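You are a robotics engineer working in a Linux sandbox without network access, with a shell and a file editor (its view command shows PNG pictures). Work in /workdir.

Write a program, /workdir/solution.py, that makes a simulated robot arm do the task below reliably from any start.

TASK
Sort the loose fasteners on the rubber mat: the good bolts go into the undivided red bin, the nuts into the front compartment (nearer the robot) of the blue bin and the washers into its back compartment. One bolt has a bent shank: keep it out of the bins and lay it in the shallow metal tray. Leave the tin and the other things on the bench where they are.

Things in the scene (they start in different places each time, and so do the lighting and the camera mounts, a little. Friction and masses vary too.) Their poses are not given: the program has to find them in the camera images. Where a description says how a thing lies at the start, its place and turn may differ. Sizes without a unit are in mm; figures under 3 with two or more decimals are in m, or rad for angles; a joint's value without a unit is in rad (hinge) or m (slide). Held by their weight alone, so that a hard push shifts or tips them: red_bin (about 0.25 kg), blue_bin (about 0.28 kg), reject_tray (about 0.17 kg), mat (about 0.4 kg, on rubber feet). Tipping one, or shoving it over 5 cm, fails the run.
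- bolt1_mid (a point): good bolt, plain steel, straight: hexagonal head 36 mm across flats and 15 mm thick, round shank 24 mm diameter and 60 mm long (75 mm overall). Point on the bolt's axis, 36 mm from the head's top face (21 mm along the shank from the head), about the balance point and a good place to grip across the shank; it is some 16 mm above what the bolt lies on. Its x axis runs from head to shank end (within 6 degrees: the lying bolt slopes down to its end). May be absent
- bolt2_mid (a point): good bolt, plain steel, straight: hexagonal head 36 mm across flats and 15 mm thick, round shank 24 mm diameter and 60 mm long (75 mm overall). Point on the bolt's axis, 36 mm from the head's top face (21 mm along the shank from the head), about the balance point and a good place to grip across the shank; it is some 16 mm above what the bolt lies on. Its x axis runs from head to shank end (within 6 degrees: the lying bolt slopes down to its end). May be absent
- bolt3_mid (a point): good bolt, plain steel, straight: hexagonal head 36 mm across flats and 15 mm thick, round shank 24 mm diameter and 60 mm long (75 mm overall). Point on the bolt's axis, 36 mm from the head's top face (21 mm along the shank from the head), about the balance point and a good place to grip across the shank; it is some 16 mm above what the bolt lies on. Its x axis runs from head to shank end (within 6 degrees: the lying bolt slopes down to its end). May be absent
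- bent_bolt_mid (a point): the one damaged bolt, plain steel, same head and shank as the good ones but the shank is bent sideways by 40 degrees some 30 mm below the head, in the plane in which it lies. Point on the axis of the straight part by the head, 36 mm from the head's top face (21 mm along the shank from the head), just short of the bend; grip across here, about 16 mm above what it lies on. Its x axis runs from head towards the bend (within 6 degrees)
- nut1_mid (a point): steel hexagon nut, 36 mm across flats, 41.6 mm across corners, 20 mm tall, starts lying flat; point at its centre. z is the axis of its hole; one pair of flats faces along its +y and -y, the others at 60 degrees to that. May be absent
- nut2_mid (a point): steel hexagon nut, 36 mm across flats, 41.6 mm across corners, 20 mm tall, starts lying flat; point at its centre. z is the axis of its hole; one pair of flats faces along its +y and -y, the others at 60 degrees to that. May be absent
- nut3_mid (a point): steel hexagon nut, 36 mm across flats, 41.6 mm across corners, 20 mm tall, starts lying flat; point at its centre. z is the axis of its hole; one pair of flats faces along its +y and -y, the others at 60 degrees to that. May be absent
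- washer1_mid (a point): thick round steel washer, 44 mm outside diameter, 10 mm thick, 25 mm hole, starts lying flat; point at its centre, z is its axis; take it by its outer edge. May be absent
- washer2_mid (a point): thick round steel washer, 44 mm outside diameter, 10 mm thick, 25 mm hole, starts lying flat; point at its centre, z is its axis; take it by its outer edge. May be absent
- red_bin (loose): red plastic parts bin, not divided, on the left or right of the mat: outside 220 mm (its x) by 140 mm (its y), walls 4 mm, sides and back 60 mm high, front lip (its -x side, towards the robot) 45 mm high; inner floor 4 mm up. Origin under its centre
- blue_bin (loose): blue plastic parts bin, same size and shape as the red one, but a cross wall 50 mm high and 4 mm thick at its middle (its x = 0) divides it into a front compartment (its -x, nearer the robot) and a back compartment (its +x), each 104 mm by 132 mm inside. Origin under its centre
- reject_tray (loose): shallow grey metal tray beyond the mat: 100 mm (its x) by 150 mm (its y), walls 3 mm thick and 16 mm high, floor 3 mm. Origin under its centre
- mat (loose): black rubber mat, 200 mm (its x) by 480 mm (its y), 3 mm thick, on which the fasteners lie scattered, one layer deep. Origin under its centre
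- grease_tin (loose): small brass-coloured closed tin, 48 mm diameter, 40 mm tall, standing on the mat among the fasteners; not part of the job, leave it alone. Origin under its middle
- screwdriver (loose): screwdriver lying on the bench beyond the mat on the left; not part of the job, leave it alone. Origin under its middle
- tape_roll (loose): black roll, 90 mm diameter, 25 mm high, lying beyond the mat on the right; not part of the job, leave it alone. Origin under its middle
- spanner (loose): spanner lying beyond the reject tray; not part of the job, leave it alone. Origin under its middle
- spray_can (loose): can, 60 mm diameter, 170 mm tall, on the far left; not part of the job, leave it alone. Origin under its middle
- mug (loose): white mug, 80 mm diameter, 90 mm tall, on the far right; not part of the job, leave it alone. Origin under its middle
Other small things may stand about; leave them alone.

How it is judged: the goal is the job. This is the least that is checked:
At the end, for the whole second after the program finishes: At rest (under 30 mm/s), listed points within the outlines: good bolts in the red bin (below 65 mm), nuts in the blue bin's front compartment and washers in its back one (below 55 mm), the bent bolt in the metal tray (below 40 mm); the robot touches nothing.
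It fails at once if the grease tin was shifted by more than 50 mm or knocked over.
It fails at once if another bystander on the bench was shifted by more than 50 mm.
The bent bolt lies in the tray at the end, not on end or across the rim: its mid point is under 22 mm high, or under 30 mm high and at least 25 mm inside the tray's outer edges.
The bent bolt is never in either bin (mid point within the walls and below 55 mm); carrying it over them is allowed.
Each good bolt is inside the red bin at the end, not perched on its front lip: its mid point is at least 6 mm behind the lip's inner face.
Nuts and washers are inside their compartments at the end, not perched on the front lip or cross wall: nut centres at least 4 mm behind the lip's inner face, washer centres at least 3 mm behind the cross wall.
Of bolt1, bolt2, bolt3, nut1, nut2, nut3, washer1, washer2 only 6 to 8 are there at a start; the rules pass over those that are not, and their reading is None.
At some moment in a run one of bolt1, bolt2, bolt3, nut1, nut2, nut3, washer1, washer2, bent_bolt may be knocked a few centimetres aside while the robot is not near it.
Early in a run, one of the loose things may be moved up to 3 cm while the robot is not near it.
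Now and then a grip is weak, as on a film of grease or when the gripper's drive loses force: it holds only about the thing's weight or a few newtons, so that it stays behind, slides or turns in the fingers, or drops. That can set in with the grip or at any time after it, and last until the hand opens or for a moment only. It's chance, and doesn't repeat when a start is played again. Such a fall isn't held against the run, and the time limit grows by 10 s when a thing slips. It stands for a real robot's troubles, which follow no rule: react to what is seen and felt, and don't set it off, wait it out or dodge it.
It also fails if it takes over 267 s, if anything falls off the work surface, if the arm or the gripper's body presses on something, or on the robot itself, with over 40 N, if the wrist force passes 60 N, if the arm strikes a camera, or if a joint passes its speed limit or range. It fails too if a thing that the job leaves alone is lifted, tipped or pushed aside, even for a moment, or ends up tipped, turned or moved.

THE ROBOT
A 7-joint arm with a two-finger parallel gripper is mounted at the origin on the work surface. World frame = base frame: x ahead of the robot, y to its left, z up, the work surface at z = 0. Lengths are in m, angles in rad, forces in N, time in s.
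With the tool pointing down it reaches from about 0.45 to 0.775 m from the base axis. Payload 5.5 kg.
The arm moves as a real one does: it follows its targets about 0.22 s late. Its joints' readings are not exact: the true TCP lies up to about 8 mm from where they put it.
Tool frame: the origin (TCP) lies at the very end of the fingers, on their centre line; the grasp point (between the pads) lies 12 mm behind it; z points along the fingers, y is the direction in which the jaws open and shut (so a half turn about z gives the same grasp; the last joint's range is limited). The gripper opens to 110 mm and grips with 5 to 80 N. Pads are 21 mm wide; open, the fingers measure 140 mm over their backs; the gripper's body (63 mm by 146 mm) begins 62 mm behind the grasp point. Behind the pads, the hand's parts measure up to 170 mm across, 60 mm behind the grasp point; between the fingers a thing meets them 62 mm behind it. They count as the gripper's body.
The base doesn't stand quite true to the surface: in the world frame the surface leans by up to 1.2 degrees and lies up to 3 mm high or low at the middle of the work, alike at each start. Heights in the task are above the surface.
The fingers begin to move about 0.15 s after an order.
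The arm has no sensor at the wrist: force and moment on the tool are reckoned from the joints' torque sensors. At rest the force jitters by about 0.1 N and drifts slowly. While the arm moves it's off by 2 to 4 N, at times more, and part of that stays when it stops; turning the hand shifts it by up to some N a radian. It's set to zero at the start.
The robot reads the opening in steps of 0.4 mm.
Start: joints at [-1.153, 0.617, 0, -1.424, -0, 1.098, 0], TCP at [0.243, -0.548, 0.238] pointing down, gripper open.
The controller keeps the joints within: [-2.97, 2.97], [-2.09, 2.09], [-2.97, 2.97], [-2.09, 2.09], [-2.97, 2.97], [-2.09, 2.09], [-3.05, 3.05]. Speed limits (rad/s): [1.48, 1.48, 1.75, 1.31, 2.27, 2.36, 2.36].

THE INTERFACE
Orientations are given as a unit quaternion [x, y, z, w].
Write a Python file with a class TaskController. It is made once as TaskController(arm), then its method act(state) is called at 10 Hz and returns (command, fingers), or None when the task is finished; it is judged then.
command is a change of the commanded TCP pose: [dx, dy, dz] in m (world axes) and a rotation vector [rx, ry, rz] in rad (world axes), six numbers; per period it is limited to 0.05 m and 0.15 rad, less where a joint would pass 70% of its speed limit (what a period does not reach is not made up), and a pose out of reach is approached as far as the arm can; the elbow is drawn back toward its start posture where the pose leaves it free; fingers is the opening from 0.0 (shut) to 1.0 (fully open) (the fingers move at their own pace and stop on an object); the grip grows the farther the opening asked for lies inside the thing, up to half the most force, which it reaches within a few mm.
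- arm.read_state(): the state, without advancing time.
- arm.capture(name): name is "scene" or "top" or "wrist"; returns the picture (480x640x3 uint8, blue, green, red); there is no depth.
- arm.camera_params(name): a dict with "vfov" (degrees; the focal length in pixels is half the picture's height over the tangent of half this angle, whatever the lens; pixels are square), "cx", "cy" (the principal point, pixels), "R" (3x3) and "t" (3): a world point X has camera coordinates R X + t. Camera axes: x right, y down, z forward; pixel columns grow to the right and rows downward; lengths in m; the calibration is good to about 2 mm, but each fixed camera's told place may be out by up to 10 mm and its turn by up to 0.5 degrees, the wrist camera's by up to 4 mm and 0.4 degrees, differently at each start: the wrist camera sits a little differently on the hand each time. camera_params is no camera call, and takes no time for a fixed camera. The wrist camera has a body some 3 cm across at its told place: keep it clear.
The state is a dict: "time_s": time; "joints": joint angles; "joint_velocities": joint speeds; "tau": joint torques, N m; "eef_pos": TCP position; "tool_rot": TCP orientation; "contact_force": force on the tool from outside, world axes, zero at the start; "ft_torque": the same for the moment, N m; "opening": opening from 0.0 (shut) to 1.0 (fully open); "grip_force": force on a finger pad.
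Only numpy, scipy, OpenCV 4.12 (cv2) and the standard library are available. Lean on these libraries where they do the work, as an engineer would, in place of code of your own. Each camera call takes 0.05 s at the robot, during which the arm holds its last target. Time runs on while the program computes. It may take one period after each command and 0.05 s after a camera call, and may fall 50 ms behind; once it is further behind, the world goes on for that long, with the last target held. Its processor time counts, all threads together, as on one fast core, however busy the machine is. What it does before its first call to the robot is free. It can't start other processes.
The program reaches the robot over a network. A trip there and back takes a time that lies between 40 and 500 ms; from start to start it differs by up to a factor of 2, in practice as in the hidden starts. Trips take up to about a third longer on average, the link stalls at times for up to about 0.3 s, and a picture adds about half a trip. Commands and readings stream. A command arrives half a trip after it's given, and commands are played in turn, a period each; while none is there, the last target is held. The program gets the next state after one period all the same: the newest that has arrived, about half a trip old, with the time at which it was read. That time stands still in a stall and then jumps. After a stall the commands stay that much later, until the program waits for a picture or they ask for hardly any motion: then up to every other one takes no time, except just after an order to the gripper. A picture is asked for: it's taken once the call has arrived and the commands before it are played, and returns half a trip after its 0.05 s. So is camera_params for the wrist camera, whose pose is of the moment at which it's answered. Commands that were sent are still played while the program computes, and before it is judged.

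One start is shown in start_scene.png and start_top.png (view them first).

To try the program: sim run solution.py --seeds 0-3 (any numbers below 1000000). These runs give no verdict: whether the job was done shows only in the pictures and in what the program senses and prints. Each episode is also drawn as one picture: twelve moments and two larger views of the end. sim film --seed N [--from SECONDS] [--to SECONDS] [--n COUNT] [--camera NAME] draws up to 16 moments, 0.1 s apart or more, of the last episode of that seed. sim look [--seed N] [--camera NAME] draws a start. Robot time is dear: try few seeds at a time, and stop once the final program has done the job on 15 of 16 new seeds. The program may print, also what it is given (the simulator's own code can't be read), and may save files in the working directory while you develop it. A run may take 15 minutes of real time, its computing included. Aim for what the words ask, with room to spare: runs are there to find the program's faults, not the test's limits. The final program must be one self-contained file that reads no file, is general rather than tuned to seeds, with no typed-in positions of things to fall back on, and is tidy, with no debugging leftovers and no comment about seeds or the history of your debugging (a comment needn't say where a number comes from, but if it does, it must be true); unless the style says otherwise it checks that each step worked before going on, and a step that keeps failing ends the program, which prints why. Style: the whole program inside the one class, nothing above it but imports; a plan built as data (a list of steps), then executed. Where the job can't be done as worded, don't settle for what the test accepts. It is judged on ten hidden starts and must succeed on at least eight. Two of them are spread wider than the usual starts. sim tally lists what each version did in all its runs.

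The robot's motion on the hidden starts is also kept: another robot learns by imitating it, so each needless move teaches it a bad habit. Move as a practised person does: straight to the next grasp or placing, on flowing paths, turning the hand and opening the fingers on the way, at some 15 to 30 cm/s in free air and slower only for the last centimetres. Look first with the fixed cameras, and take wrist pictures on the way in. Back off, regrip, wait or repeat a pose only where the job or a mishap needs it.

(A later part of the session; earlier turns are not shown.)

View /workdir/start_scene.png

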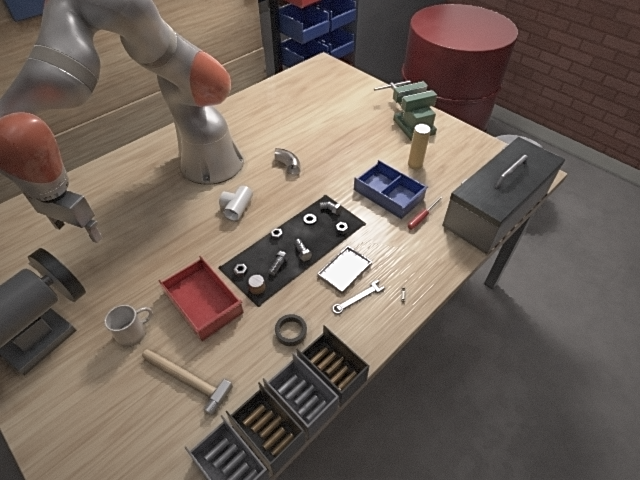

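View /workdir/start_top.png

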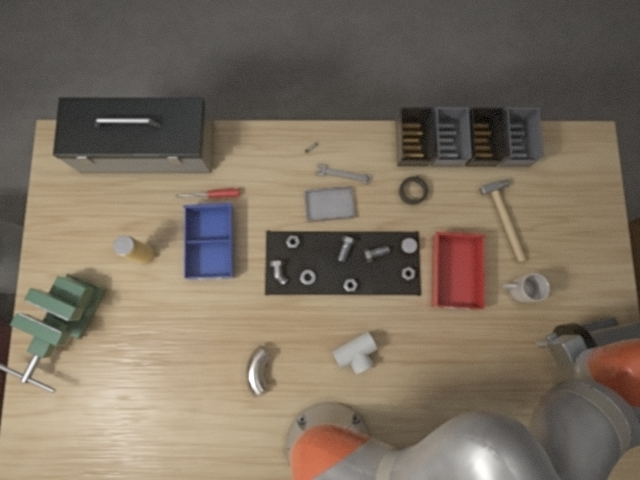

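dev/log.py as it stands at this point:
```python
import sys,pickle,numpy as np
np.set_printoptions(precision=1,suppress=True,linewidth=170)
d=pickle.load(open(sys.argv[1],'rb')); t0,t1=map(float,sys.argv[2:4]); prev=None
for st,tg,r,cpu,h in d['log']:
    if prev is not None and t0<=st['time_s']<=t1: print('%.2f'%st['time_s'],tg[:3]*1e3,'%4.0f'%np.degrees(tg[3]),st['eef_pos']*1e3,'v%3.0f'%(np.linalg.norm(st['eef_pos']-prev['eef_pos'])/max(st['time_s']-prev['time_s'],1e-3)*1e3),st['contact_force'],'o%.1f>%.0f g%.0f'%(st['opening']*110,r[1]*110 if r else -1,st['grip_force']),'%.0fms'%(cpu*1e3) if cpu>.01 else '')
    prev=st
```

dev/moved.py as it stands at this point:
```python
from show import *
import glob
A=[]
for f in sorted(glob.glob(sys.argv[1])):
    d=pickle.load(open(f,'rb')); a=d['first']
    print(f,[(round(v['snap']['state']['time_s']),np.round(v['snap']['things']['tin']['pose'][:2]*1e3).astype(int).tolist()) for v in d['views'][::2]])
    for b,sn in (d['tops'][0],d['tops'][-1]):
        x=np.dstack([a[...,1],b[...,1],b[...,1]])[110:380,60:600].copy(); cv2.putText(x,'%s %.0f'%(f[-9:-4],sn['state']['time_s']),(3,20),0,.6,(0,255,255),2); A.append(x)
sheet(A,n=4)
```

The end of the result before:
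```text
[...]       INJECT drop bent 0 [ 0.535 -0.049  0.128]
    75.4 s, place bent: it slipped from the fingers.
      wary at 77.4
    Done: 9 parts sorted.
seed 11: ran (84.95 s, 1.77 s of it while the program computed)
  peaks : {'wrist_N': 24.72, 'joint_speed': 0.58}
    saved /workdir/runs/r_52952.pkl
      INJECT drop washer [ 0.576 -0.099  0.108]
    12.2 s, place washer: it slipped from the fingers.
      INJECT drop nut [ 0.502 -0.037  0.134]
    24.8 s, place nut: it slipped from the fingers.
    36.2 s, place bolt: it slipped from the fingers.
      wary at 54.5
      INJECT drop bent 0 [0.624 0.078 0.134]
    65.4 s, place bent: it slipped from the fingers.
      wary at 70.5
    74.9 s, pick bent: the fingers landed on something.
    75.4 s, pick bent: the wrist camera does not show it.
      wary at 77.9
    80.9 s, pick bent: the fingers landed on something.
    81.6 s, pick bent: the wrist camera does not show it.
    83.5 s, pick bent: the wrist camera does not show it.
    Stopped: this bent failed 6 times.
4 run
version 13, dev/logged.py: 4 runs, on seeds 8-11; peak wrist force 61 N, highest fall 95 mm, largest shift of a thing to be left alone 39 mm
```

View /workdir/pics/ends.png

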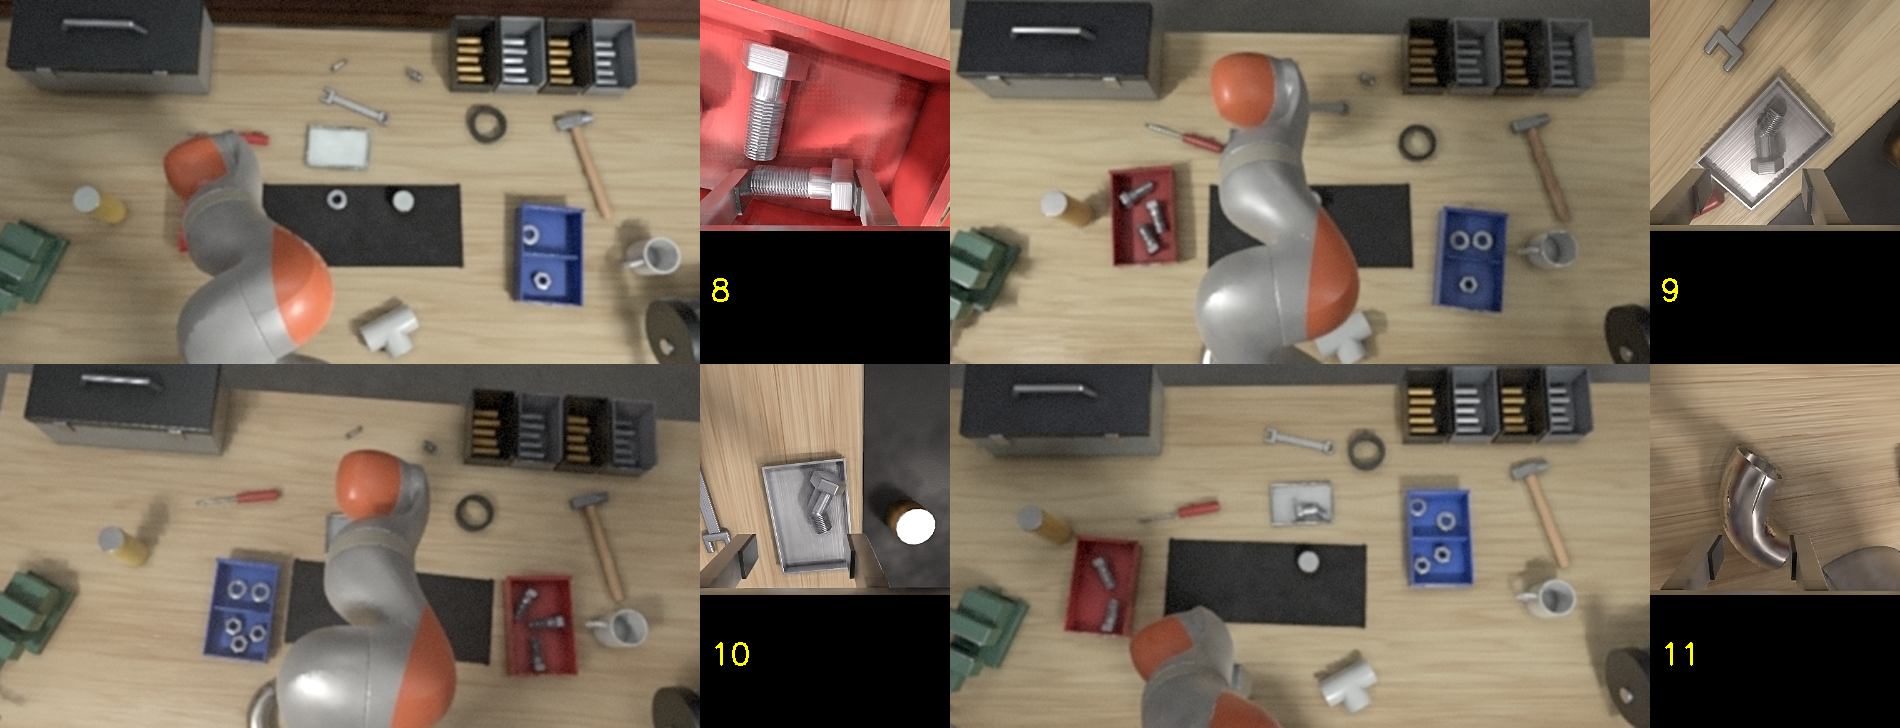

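```bash
cd /workdir && export OPENBLAS_NUM_THREADS=1; python3 dev/show.py runs/r_52952.pkl 64 90; cp pics/a.png pics/b.png; python3 dev/show.py runs/r_36216.pkl 0 60; python3 dev/log.py runs/r_36216.pkl 46 49;  sim film --seed 8 --from 47.6 --to 48.6 --n 4 --camera scene; python3 dev/moved.py 'runs/*.pkl' | cut -c1-400; cp pics/a.png pics/c.png;  python3 dev/show.py runs/r_36216.pkl 0 60
```

View /workdir/pics/b.png

View /workdir/pics/a.png

View /workdir/pics/part_11_8.png

```text
46.00 [548.2 134.4 121. ]   95 [544.2  93.   46.2] v158 [10.1  9.  -7.1] o74.1>0 g40 
46.09 [550.7 160.5 130. ]   96 [544.7  95.4  64.7] v203 [ 8.5  7.6 -6.2] o74.1>0 g40 
46.20 [553.3 187.8 134.2]   98 [546.  105.1  87.7] v231 [ 8.6  8.5 -5. ] o74.1>0 g40 
46.30 [555.9 215.  134.8]   99 [547.8 121.5 105.9] v246 [10.4  8.8 -4. ] o74.1>0 g40 
46.39 [558.2 239.1 132.7]  100 [549.8 141.2 118.3] v256 [ 8.4  8.2 -4. ] o74.1>0 g40 
46.50 [560.2 259.8 128.3]  101 [552.5 168.  127.6] v263 [ 8.1  8.3 -4.9] o74.1>0 g40 
46.60 [561.8 277.  122.1]  102 [555.  194.1 131.6] v265 [ 9.5 12.  -1.5] o74.1>0 g40 
46.70 [563.1 290.7 113.8]  103 [557.2 219.2 132.1] v252 [10.4 11.3 -3.9] o74.1>0 g40 
46.80 [564.1 300.4 103.6]  103 [559.3 241.9 130. ] v229 [ 6.9  9.9 -3.4] o74.1>0 g40 
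46.89 [564.6 305.7  90.9]  103 [560.8 260.1 125.9] v204 [ 8.7 12.7 -4.5] o74.1>0 g40 
47.00 [564.6 305.7  90.9]  103 [562.3 277.9 118.8] v178 [ 8.5 11.  -3.1] o74.1>0 g40 
47.45 [564.9 306.1  79. ]  103 [564.4 305.   91.6] v 86 [ 7.6 10.7 -4. ] o74.1>0 g40 28ms
47.68 [564.9 306.1  66. ]  103 [564.4 305.6  90.8] v  4 [ 8.1 11.  -4.1] o74.1>0 g40 
47.78 [564.9 306.1  53.1]  103 [564.6 305.8  89.2] v 16 [ 8.  11.1 -2.9] o74.1>0 g40 
47.88 [564.9 306.1  42.5]  103 [564.8 306.   82.4] v 68 [ 8.1 11.4 -1.9] o74.1>74 g40 
47.98 [564.9 306.1  34.7]  103 [564.9 306.   72.4] v100 [ 8.2 12.5 -1.7] o74.1>74 g40 
48.08 [564.9 306.1  29. ]  103 [564.9 306.1  61.1] v113 [ 7.4 11.6 -4.6] o74.1>74 g40 
48.18 [564.9 306.1  24.3]  103 [564.8 306.1  50.2] v109 [ 8.6 10.5 -3.4] o74.1>74 g40 
48.28 [564.9 306.1  20.3]  103 [564.8 306.   41.1] v 91 [ 7.5  9.6 -5.6] o74.5>74 g25 
48.38 [564.9 306.1  20.3]  103 [564.8 306.   33.9] v 72 [ 7.5 11.8 -4.2] o74.5>74 g17 
48.48 [564.9 306.1  30.6]  103 [565.  306.2  28.6] v 53 [ 3.5 10.5 22.6] o74.5>74 g20 
48.57 [564.9 306.1  30.6]  103 [565.3 306.4  25.5] v 38 [-0.5  9.  39.5] o74.5>81 g30 
picture: /workdir/pics/part_11_8.png
runs/r_27743.pkl [(3, [519, 31]), (10, [529, 32]), (15, [523, 31]), (22, [523, 31]), (26, [523, 31]), (34, [523, 31]), (41, [521, 33]), (47, [521, 33]), (55, [521, 33]), (61, [522, 32]), (68, [522, 33]), (76, [522, 33]), (83, [522, 34])]
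runs/r_36208.pkl [(3, [583, 3]), (9, [577, 2]), (16, [578, 3]), (22, [577, 2]), (29, [577, 2]), (36, [575, 2]), (45, [577, 2]), (53, [577, 2]), (55, [577, 2]), (61, [577, 2]), (70, [577, 2])]
runs/r_36216.pkl [(33, [563, -100]), (41, [563, -100]), (48, [563, -100])]
runs/r_52952.pkl [(3, [540, 8]), (9, [553, 16]), (15, [552, 16]), (21, [552, 16]), (27, [549, 14]), (34, [549, 14]), (40, [549, 14]), (46, [549, 14]), (55, [549, 14]), (65, [549, 14]), (69, [549, 14]), (75, [549, 14]), (78, [549, 14]), (83, [549, 14])]
```

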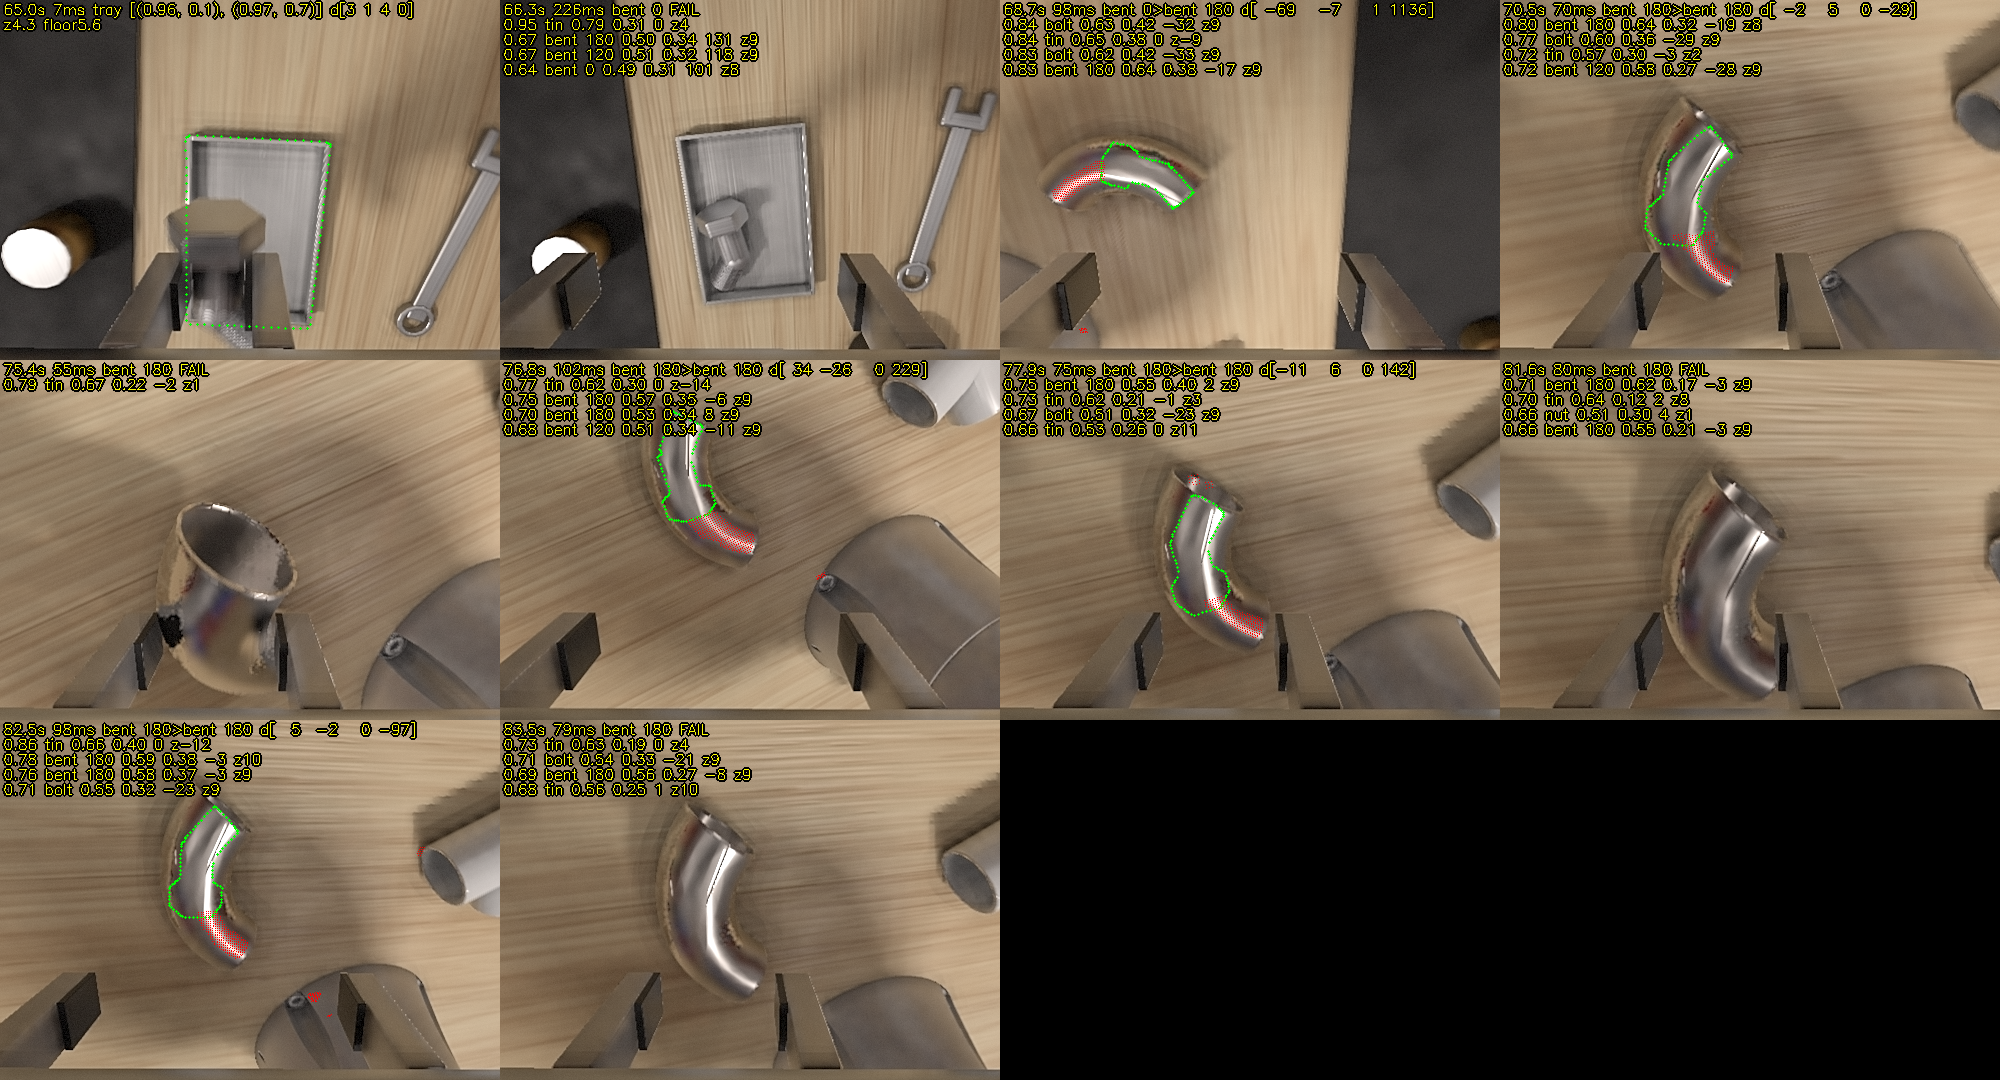

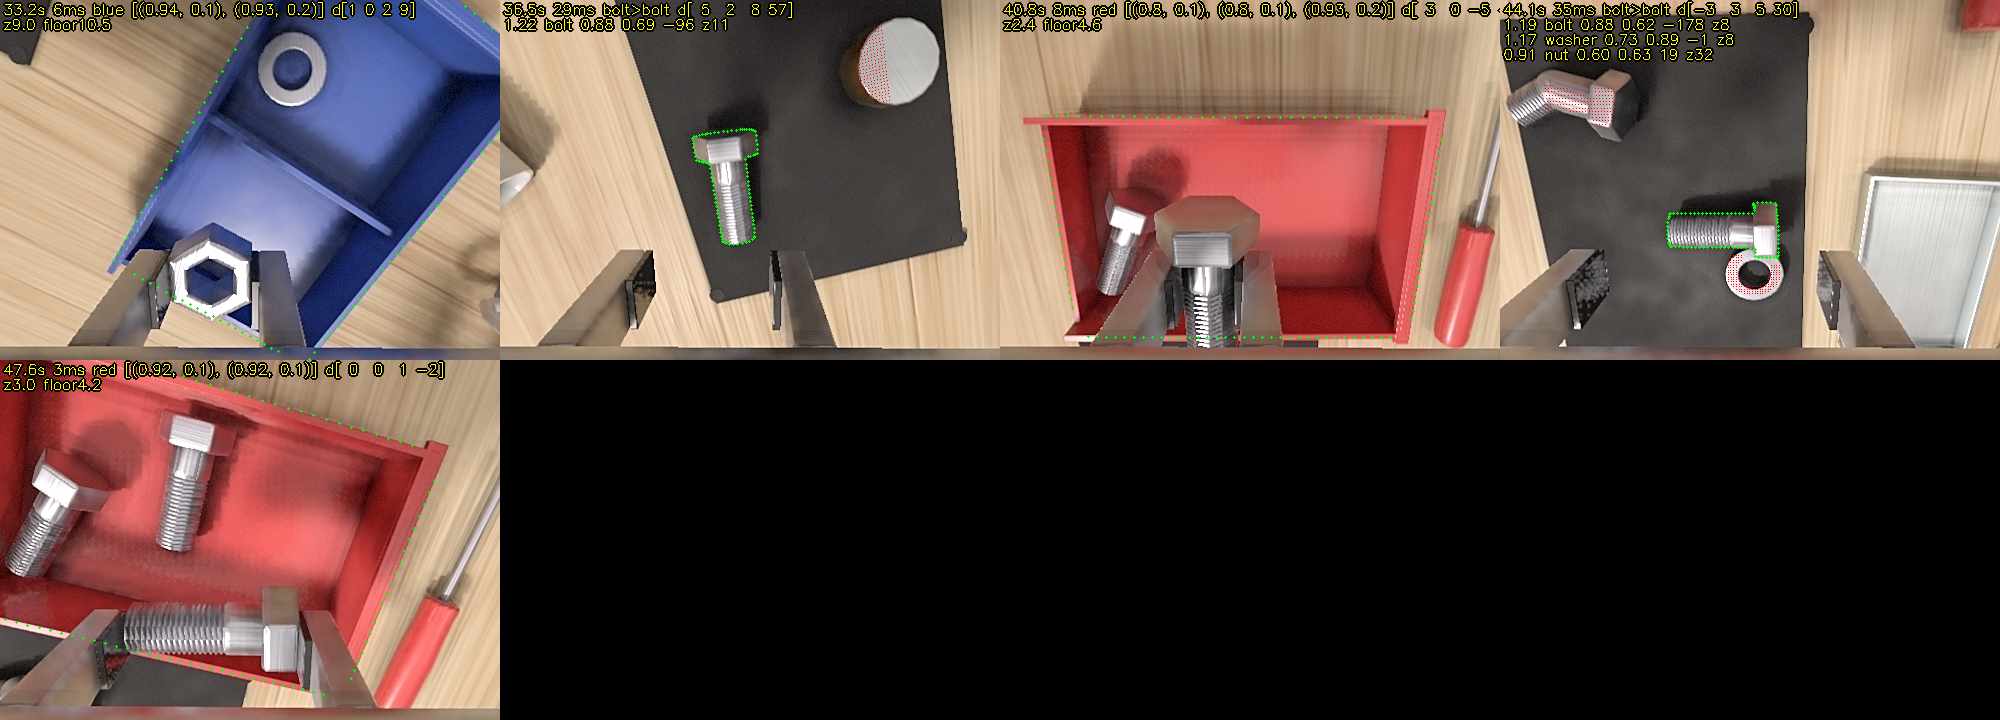

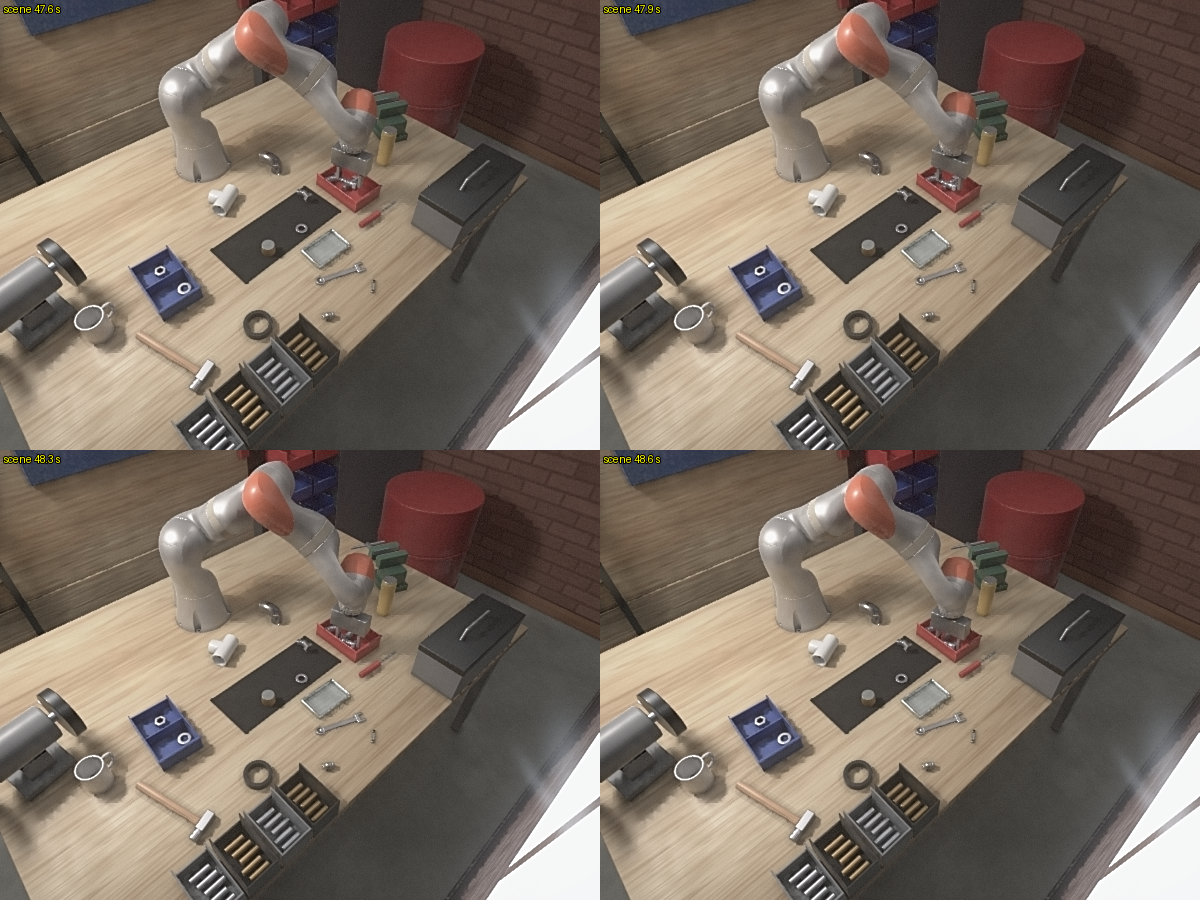

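```bash
cd /workdir; sim film --seed 8 --from 48.2 --to 48.64 --n 4 --camera wrist;  sim film --seed 8 --from 45.0 --to 46.2 --n 4 --camera wrist; python3 dev/log.py runs/r_36216.pkl 44.5 46; python3 - <<'E'
import cv2,numpy as np
a,b=cv2.imread('pics/part_13_8.png'),cv2.imread('pics/part_12_8.png'); cv2.imwrite('pics/a.png',np.hstack([a,b]))
E
```

View /workdir/pics/a.png

```text
picture: /workdir/pics/part_12_8.png
picture: /workdir/pics/part_13_8.png
44.50 [544.2  92.6  39. ]   92 [546.3  91.1  81.4] v 74 [8.8 9.2 1.2] o94.9>95 g0 
44.60 [544.2  92.6  30.8]   92 [545.3  91.8  70.7] v107 [ 9.9  9.3 -0.8] o94.9>95 g0 
44.70 [544.2  92.6  24.9]   92 [544.8  92.2  58.8] v119 [10.4  9.1  2.6] o94.9>95 g0 
44.80 [544.2  92.6  20.1]   92 [544.5  92.4  47.5] v112 [ 9.2 10.  -0.1] o94.9>95 g0 
44.90 [544.2  92.6  16. ]   92 [544.3  92.5  38.2] v 93 [ 7.4  9.7 -0.4] o94.9>95 g0 
45.00 [544.2  92.6  16. ]   92 [544.2  92.5  30.7] v 75 [8.3 9.2 1.6] o94.9>95 g0 
45.10 [544.2  92.6  16. ]   92 [544.2  92.6  24.7] v 60 [9.  9.1 0.8] o94.9>95 g0 
45.20 [544.2  92.6  16. ]   92 [544.2  92.6  20. ] v 46 [8.5 9.7 0.3] o94.9>0 g0 
45.30 [544.2  92.6  16. ]   92 [544.1  92.5  17.6] v 24 [7.6 9.1 0.2] o94.9>0 g0 
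45.40 [544.2  92.6  16. ]   92 [544.2  92.6  16.6] v 10 [ 7.5  9.2 -0.2] o94.9>0 g0 
45.50 [544.2  92.6  22.9]   92 [544.2  92.6  16.2] v  4 [24.1 11.8 -4. ] o75.6>0 g27 
45.60 [544.2  92.6  37.6]   92 [544.1  92.6  16.1] v  1 [5.4 9.1 3.8] o75.2>0 g40 
45.70 [544.2  92.6  58.9]   92 [544.3  92.6  16.6] v  6 [ 6.8  9.1 -2.7] o74.5>0 g18 
45.80 [544.6  97.   82.9]   92 [544.2  92.5  20.6] v 40 [ 8.7  9.8 -3.2] o74.5>0 g15 
45.90 [546.  111.7 105.5]   93 [544.1  92.5  30.4] v 98 [ 8.4  8.3 -3.2] o74.5>0 g15 
46.00 [548.2 134.4 121. ]   95 [544.2  93.   46.2] v158 [10.1  9.  -7.1] o74.1>0 g40
```

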